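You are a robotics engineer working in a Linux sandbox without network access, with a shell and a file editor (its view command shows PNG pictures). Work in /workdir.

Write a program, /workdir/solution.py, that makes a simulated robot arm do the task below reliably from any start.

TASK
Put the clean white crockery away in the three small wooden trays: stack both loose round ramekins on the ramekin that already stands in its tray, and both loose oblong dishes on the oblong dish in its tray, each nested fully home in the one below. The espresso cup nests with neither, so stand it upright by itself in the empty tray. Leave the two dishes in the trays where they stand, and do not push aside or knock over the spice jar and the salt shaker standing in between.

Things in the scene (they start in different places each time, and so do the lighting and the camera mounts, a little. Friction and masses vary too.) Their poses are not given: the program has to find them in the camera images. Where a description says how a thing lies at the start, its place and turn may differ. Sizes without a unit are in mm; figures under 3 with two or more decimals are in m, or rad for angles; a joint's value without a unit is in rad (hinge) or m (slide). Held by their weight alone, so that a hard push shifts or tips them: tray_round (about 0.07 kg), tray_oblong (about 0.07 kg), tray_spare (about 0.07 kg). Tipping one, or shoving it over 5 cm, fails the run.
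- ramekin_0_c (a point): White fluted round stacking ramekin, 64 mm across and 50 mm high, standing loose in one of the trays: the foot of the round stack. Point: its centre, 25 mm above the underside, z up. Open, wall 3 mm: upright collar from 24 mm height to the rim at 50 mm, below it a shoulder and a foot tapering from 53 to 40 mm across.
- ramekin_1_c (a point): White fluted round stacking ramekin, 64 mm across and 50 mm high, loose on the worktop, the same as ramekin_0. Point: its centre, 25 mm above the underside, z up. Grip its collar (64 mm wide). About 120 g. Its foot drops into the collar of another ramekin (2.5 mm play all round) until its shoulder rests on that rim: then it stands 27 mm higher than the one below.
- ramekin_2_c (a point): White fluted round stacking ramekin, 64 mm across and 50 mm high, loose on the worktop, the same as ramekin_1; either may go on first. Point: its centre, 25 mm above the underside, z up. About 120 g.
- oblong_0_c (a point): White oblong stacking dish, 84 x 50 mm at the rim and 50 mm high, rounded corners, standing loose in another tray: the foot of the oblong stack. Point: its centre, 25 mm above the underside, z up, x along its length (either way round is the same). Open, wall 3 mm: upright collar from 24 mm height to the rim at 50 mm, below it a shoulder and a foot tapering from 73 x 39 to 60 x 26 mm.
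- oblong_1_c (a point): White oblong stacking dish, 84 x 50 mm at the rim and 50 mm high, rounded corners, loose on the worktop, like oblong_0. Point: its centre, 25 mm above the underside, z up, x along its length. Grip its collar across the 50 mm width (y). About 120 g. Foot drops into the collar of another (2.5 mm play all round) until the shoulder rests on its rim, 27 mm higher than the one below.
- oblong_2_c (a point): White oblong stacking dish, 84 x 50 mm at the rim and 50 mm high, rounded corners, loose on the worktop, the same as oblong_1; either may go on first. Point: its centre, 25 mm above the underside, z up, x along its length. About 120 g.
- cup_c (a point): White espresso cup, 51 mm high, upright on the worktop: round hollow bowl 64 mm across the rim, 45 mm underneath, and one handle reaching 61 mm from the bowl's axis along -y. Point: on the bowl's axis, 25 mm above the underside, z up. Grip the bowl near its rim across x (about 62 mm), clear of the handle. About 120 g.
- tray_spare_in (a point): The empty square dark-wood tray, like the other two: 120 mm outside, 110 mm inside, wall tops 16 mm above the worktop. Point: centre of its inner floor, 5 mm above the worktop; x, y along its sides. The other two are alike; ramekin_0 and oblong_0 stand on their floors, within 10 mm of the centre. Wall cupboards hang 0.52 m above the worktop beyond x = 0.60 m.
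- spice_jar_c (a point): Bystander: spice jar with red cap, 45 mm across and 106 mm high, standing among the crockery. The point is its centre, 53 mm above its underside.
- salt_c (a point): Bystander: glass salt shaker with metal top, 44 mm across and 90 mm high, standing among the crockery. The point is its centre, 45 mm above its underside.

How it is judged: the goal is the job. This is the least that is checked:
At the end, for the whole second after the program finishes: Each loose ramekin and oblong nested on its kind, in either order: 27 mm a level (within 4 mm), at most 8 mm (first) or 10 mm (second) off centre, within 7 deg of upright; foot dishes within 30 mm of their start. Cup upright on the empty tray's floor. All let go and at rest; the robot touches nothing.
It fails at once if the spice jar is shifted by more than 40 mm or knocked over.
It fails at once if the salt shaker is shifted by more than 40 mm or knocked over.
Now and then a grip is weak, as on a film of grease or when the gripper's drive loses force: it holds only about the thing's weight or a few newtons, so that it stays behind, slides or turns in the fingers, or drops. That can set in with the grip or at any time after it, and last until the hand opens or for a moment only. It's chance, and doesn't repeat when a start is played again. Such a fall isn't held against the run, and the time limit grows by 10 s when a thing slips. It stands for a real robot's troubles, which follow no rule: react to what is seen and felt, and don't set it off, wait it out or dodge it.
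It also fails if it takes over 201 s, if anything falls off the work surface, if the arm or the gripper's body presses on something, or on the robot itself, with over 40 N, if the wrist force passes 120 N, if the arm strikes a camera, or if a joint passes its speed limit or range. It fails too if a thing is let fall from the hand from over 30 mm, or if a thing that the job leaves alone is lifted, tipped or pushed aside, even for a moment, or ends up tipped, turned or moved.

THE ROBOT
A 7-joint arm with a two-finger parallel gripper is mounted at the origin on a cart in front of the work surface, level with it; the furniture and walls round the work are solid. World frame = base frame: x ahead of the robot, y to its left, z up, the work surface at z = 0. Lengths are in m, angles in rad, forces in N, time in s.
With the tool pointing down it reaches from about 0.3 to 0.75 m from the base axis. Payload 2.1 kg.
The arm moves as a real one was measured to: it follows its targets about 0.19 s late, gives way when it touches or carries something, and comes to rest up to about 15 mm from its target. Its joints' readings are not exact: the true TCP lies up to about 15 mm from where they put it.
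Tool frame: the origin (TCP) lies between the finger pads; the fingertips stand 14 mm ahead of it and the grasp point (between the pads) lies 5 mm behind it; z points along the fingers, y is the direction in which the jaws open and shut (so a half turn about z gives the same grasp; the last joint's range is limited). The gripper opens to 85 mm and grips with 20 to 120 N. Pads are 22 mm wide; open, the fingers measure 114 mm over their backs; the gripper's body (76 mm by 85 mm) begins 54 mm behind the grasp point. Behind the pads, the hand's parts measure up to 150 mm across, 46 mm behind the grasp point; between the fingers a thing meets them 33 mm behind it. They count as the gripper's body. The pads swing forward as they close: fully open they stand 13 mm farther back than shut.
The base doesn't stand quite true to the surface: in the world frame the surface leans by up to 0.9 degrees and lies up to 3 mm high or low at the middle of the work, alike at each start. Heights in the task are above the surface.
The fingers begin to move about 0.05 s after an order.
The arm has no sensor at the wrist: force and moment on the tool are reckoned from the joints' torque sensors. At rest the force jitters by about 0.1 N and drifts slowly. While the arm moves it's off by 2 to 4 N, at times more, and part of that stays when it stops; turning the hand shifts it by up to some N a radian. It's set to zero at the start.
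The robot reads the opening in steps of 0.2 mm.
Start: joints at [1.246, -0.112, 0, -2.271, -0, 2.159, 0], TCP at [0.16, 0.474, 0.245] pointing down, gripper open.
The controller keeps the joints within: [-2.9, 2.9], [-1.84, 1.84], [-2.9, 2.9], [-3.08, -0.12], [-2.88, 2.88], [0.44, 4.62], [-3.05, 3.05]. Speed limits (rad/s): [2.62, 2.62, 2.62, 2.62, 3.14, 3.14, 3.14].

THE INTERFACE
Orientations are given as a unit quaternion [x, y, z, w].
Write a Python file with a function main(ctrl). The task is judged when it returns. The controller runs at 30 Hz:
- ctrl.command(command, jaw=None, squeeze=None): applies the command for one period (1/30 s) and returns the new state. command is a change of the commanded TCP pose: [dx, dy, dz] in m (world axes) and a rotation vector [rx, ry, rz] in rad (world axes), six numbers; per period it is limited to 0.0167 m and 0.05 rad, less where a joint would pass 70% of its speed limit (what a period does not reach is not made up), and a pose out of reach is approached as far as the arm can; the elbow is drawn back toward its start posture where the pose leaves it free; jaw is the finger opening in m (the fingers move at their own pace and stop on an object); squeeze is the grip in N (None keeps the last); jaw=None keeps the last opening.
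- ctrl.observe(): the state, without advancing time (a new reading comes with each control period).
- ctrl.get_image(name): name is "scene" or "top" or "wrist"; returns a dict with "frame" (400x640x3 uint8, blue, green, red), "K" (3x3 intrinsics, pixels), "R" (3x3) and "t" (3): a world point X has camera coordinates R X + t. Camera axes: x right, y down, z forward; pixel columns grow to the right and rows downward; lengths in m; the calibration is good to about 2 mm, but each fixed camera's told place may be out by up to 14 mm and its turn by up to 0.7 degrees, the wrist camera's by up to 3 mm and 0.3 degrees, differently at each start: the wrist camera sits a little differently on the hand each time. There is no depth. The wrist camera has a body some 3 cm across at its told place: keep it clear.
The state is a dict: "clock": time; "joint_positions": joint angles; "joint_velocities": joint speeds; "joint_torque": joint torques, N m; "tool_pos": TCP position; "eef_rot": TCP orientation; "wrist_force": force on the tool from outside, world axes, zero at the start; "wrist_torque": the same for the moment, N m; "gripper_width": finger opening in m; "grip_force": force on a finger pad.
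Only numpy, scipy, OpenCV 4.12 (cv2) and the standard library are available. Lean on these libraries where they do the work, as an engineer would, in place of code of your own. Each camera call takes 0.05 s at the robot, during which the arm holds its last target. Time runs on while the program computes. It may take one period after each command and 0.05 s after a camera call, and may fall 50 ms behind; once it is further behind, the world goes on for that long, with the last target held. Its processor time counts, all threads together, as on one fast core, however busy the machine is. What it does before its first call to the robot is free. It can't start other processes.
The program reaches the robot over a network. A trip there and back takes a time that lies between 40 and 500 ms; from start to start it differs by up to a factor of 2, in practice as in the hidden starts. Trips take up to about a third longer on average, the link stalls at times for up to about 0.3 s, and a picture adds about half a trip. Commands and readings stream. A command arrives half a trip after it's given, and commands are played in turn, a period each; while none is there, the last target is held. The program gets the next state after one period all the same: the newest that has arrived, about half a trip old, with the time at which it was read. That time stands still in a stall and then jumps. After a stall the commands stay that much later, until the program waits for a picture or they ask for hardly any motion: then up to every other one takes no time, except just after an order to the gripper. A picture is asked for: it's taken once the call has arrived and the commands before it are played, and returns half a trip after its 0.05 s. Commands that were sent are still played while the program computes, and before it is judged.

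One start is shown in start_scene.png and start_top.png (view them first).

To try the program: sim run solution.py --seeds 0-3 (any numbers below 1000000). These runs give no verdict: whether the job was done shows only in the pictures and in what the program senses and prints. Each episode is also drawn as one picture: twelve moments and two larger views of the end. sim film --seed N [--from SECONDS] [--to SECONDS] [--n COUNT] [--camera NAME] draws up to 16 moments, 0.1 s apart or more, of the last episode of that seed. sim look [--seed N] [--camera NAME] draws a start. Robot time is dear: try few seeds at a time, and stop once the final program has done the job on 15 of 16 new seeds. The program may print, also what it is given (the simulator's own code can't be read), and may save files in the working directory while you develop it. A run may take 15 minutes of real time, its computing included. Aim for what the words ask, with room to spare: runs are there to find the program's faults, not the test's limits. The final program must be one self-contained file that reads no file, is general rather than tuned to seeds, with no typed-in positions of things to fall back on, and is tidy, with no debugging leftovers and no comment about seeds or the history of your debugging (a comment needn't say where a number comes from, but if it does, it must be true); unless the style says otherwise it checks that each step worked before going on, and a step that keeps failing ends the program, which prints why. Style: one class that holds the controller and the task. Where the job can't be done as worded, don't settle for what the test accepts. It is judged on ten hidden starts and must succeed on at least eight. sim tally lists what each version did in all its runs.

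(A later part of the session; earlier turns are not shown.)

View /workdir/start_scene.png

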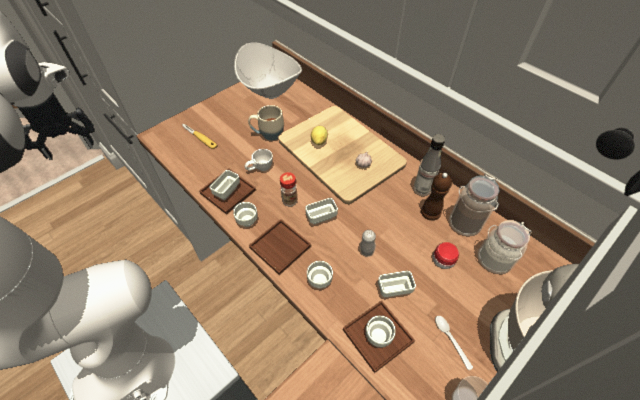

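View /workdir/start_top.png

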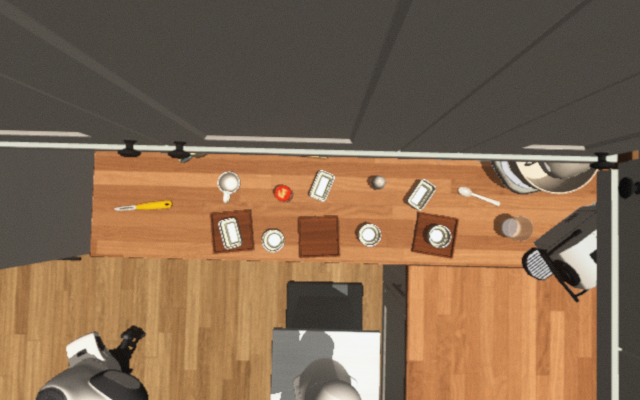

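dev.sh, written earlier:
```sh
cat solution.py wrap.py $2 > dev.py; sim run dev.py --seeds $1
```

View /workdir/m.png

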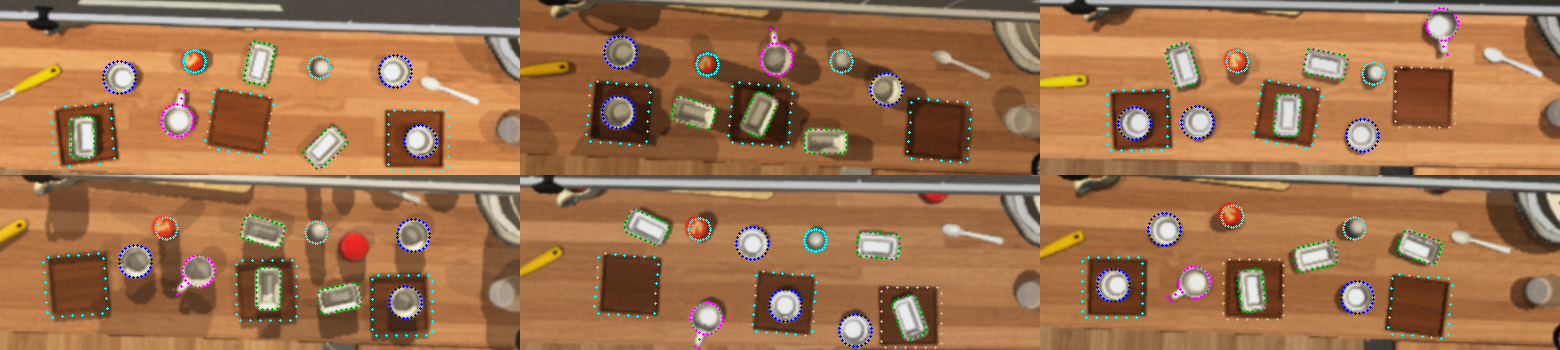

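View /workdir/pics/film_4_2.png

```bash
cd /workdir; time bash dev.sh 23-26
```

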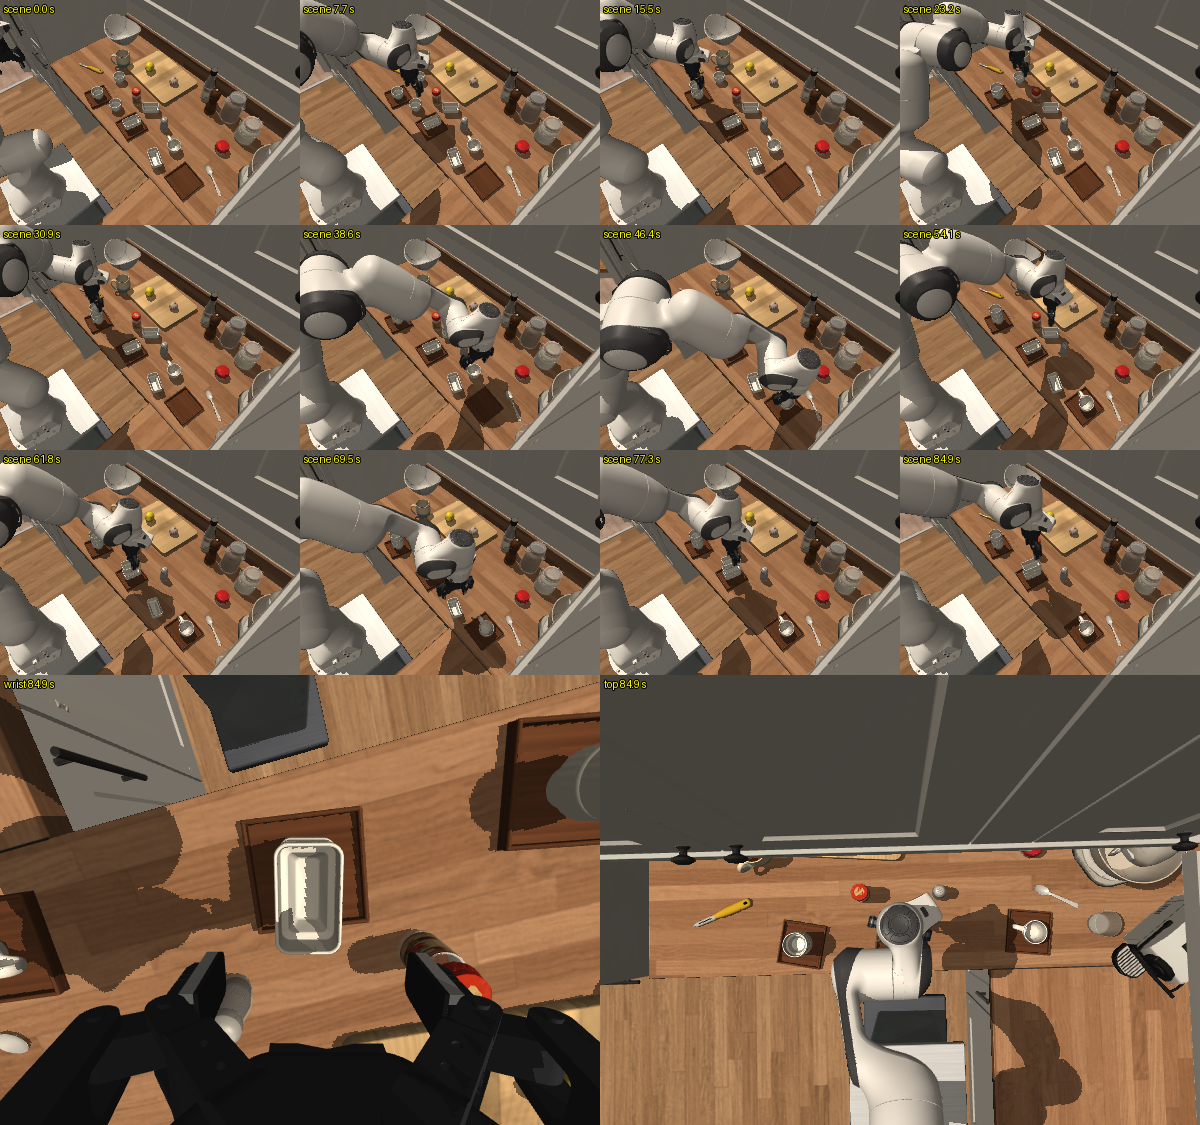

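```text
seed 23: ran (97.44 s, 0.89 s of it while the program computed)
  peaks (forces smoothed over 0.04 s; joint_speed as a share of its limit): {'wrist_N': 10.91, 'joint_speed': 0.5}
  printed:
      19.5 s    seat [0.9 2.8 0.6]
      22.1 s    placed [ 3.2  2.  -3.2] 0.0
      22.1 s  cup put away
      28.5 s  the ramekin slips as it is lifted
      46.1 s    seat [1.4 0.3 1.8]
      48.5 s    placed [ 3.  -1.5  0.2] 0.0
      48.5 s  ramekin put away
      61.0 s    seat [0.7 0.3 2.3]
      63.1 s    placed [-1.4 -0.6 -0.2] 0.0
      63.1 s  ramekin put away
      77.5 s    seat [0.6 0.8 0. ]
      79.9 s    placed [ 1.5 -2.   1.3] 0.0
      79.9 s  oblong put away
      93.6 s    seat [ 1.5 -0.2  0.4]
      95.9 s    placed [ 0.3 -0.2  0.1] 0.0
      95.9 s  oblong put away
      95.9 s  all crockery is put away
    /workdir/d/r220785762.pkl trip 0.20668000000000003 supports [0.83, 1.0, 0.9, 0.76, 0.76, 0.92, 0.85, 0.88, 0.86, 0.85, 0.74, 0.79, 0.81, 0.75, 0.75, 0.79, 0.88, 0.74, 0.56, 1.0, 1.0, 0.9, 0.78, 1.0] cpu 1.4
seed 24: ran (122.42 s, 1.31 s of it while the program computed)
  peaks (forces smoothed over 0.04 s; joint_speed as a share of its limit): {'wrist_N': 12.33, 'joint_speed': 0.5}
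  printed:
      20.5 s    seat [ 0.7  0.  -0.7]
      22.8 s    placed [ 5.8 -1.4  0.3] 0.0
      22.8 s  oblong put away
      36.9 s    seat [0.9 0.  2.5]
      39.2 s    placed [ 2.  -1.4  3.1] 0.0
      39.2 s  ramekin put away
      52.2 s    seat [ 1.6  0.2 -0.5]
      54.5 s    placed [-0.6  0.4 -0.3] 0.0
      54.5 s  ramekin put away
      68.1 s    seat [2.9 0.8 9. ]
      70.6 s    placed [-2.  -8.   1.8] 0.0
      70.6 s  the oblong isn't home
      82.2 s    seat [0.7 0.9 7.2]
      84.6 s    placed [-1.7 -7.8  1.8] 0.0
      84.6 s  the oblong isn't home
      90.1 s  the oblong slips as it is lifted
     103.2 s    seat [ 0.4 -1.  -0.5]
     105.4 s    placed [-1.5 -7.3  1.8] 0.0
     105.4 s  oblong put away
     118.5 s    seat [-2.2  0.9 -0.7]
     120.9 s    placed [ 1.4 -1.  -2.3] 0.0
     120.9 s  cup put away
     120.9 s  all crockery is put away
    /workdir/d/r221249907.pkl trip 0.17668 supports [0.72, 0.85, 0.88, 0.86, 0.74, 0.69, 0.92, 0.81, 0.67, 0.74, 0.81, 0.85, 0.85, 0.76, 0.82, 0.89, 0.64, 0.62, 0.88, 0.76, 0.61, 0.62, 0.89, 0.78, 0.65, 0.79, 0.62, 0.61, 0.85, 0.83, 0.68, 0.61, 0.93] cpu 2.2
seed 25: ran (94.92 s, 0.92 s of it while the program computed)
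  peaks (forces smoothed over 0.04 s; joint_speed as a share of its limit): {'wrist_N': 10.99, 'joint_speed': 0.53}
  printed:
      22.3 s    seat [2.  0.  1.3]
      24.9 s    placed [ 1.2 -2.6  1.3] 0.0
      24.9 s  oblong put away
      38.8 s    seat [ 0.3 -2.8  0.7]
      41.7 s    placed [ 4.2 -5.6 -1.3] 0.0
      41.7 s  cup put away
      57.5 s    seat [ 1.3 -0.2  0.8]
      60.3 s    placed [ 1.4 -0.9 -1.2] 0.0
      60.3 s  ramekin put away
      73.7 s    seat [ 1.3 -0.5  2.3]
      76.1 s    placed [ 0.4  0.5 -3.4] 0.0
      76.1 s  ramekin put away
      90.9 s    seat [ 1.1 -0.7  0.9]
      93.3 s    placed [ 0.6 -0.5  0.8] 0.0
      93.3 s  oblong put away
      93.3 s  all crockery is put away
    /workdir/d/r220826415.pkl trip 0.27 supports [1.0, 0.97, 0.88, 0.96, 0.78, 0.72, 0.94, 0.93, 0.79, 0.81, 0.92, 0.82, 0.85, 0.85, 0.88, 0.86, 0.78, 0.88, 0.88, 0.99, 0.68, 0.69, 0.93] cpu 1.5
seed 26: ran (93.49 s, 1.28 s of it while the program computed)
  peaks (forces smoothed over 0.04 s; joint_speed as a share of its limit): {'wrist_N': 12.07, 'joint_speed': 0.48}
  printed:
      21.4 s    seat [ 1.6 -0.1 -0.3]
      23.8 s    placed [ 0.4 -1.7  0.2] 0.0
      23.8 s  oblong put away
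      37.3 s    seat [-0.5 -2.5  2.6]
      40.0 s    placed [ 4.  -5.7  0.5] 0.0
      40.0 s  cup put away
      56.6 s    seat [ 1.2 -0.5 -0.1]
      59.0 s    placed [0.4 0.6 0.7] 0.0
      59.0 s  oblong put away
      74.2 s    seat [1.4 0.  2.7]
      76.6 s    placed [ 2.2 -1.7  1.4] 0.0
      76.6 s  ramekin put away
      89.8 s    seat [1.4 0.4 1.4]
      92.0 s    placed [-2.5 -0.5  1.7] 0.0
      92.0 s  ramekin put away
      92.0 s  all crockery is put away
    /workdir/d/r220752521.pkl trip 0.21332 supports [0.76, 0.82, 1.0, 0.94, 0.93, 0.92, 0.96, 0.93, 0.85, 0.79, 0.92, 0.89, 0.9, 0.83, 0.89, 0.88, 0.76, 0.78, 0.88, 0.86, 0.76, 0.78, 0.86] cpu 1.4
seed 23 drawn, picture: /workdir/pics/film_8_23.png
seed 24 drawn, picture: /workdir/pics/film_8_24.png
seed 25 drawn, picture: /workdir/pics/film_8_25.png
seed 26 drawn, picture: /workdir/pics/film_8_26.png
4 run

real	15m29.132s
user	0m0.043s
sys	0m0.015s
```

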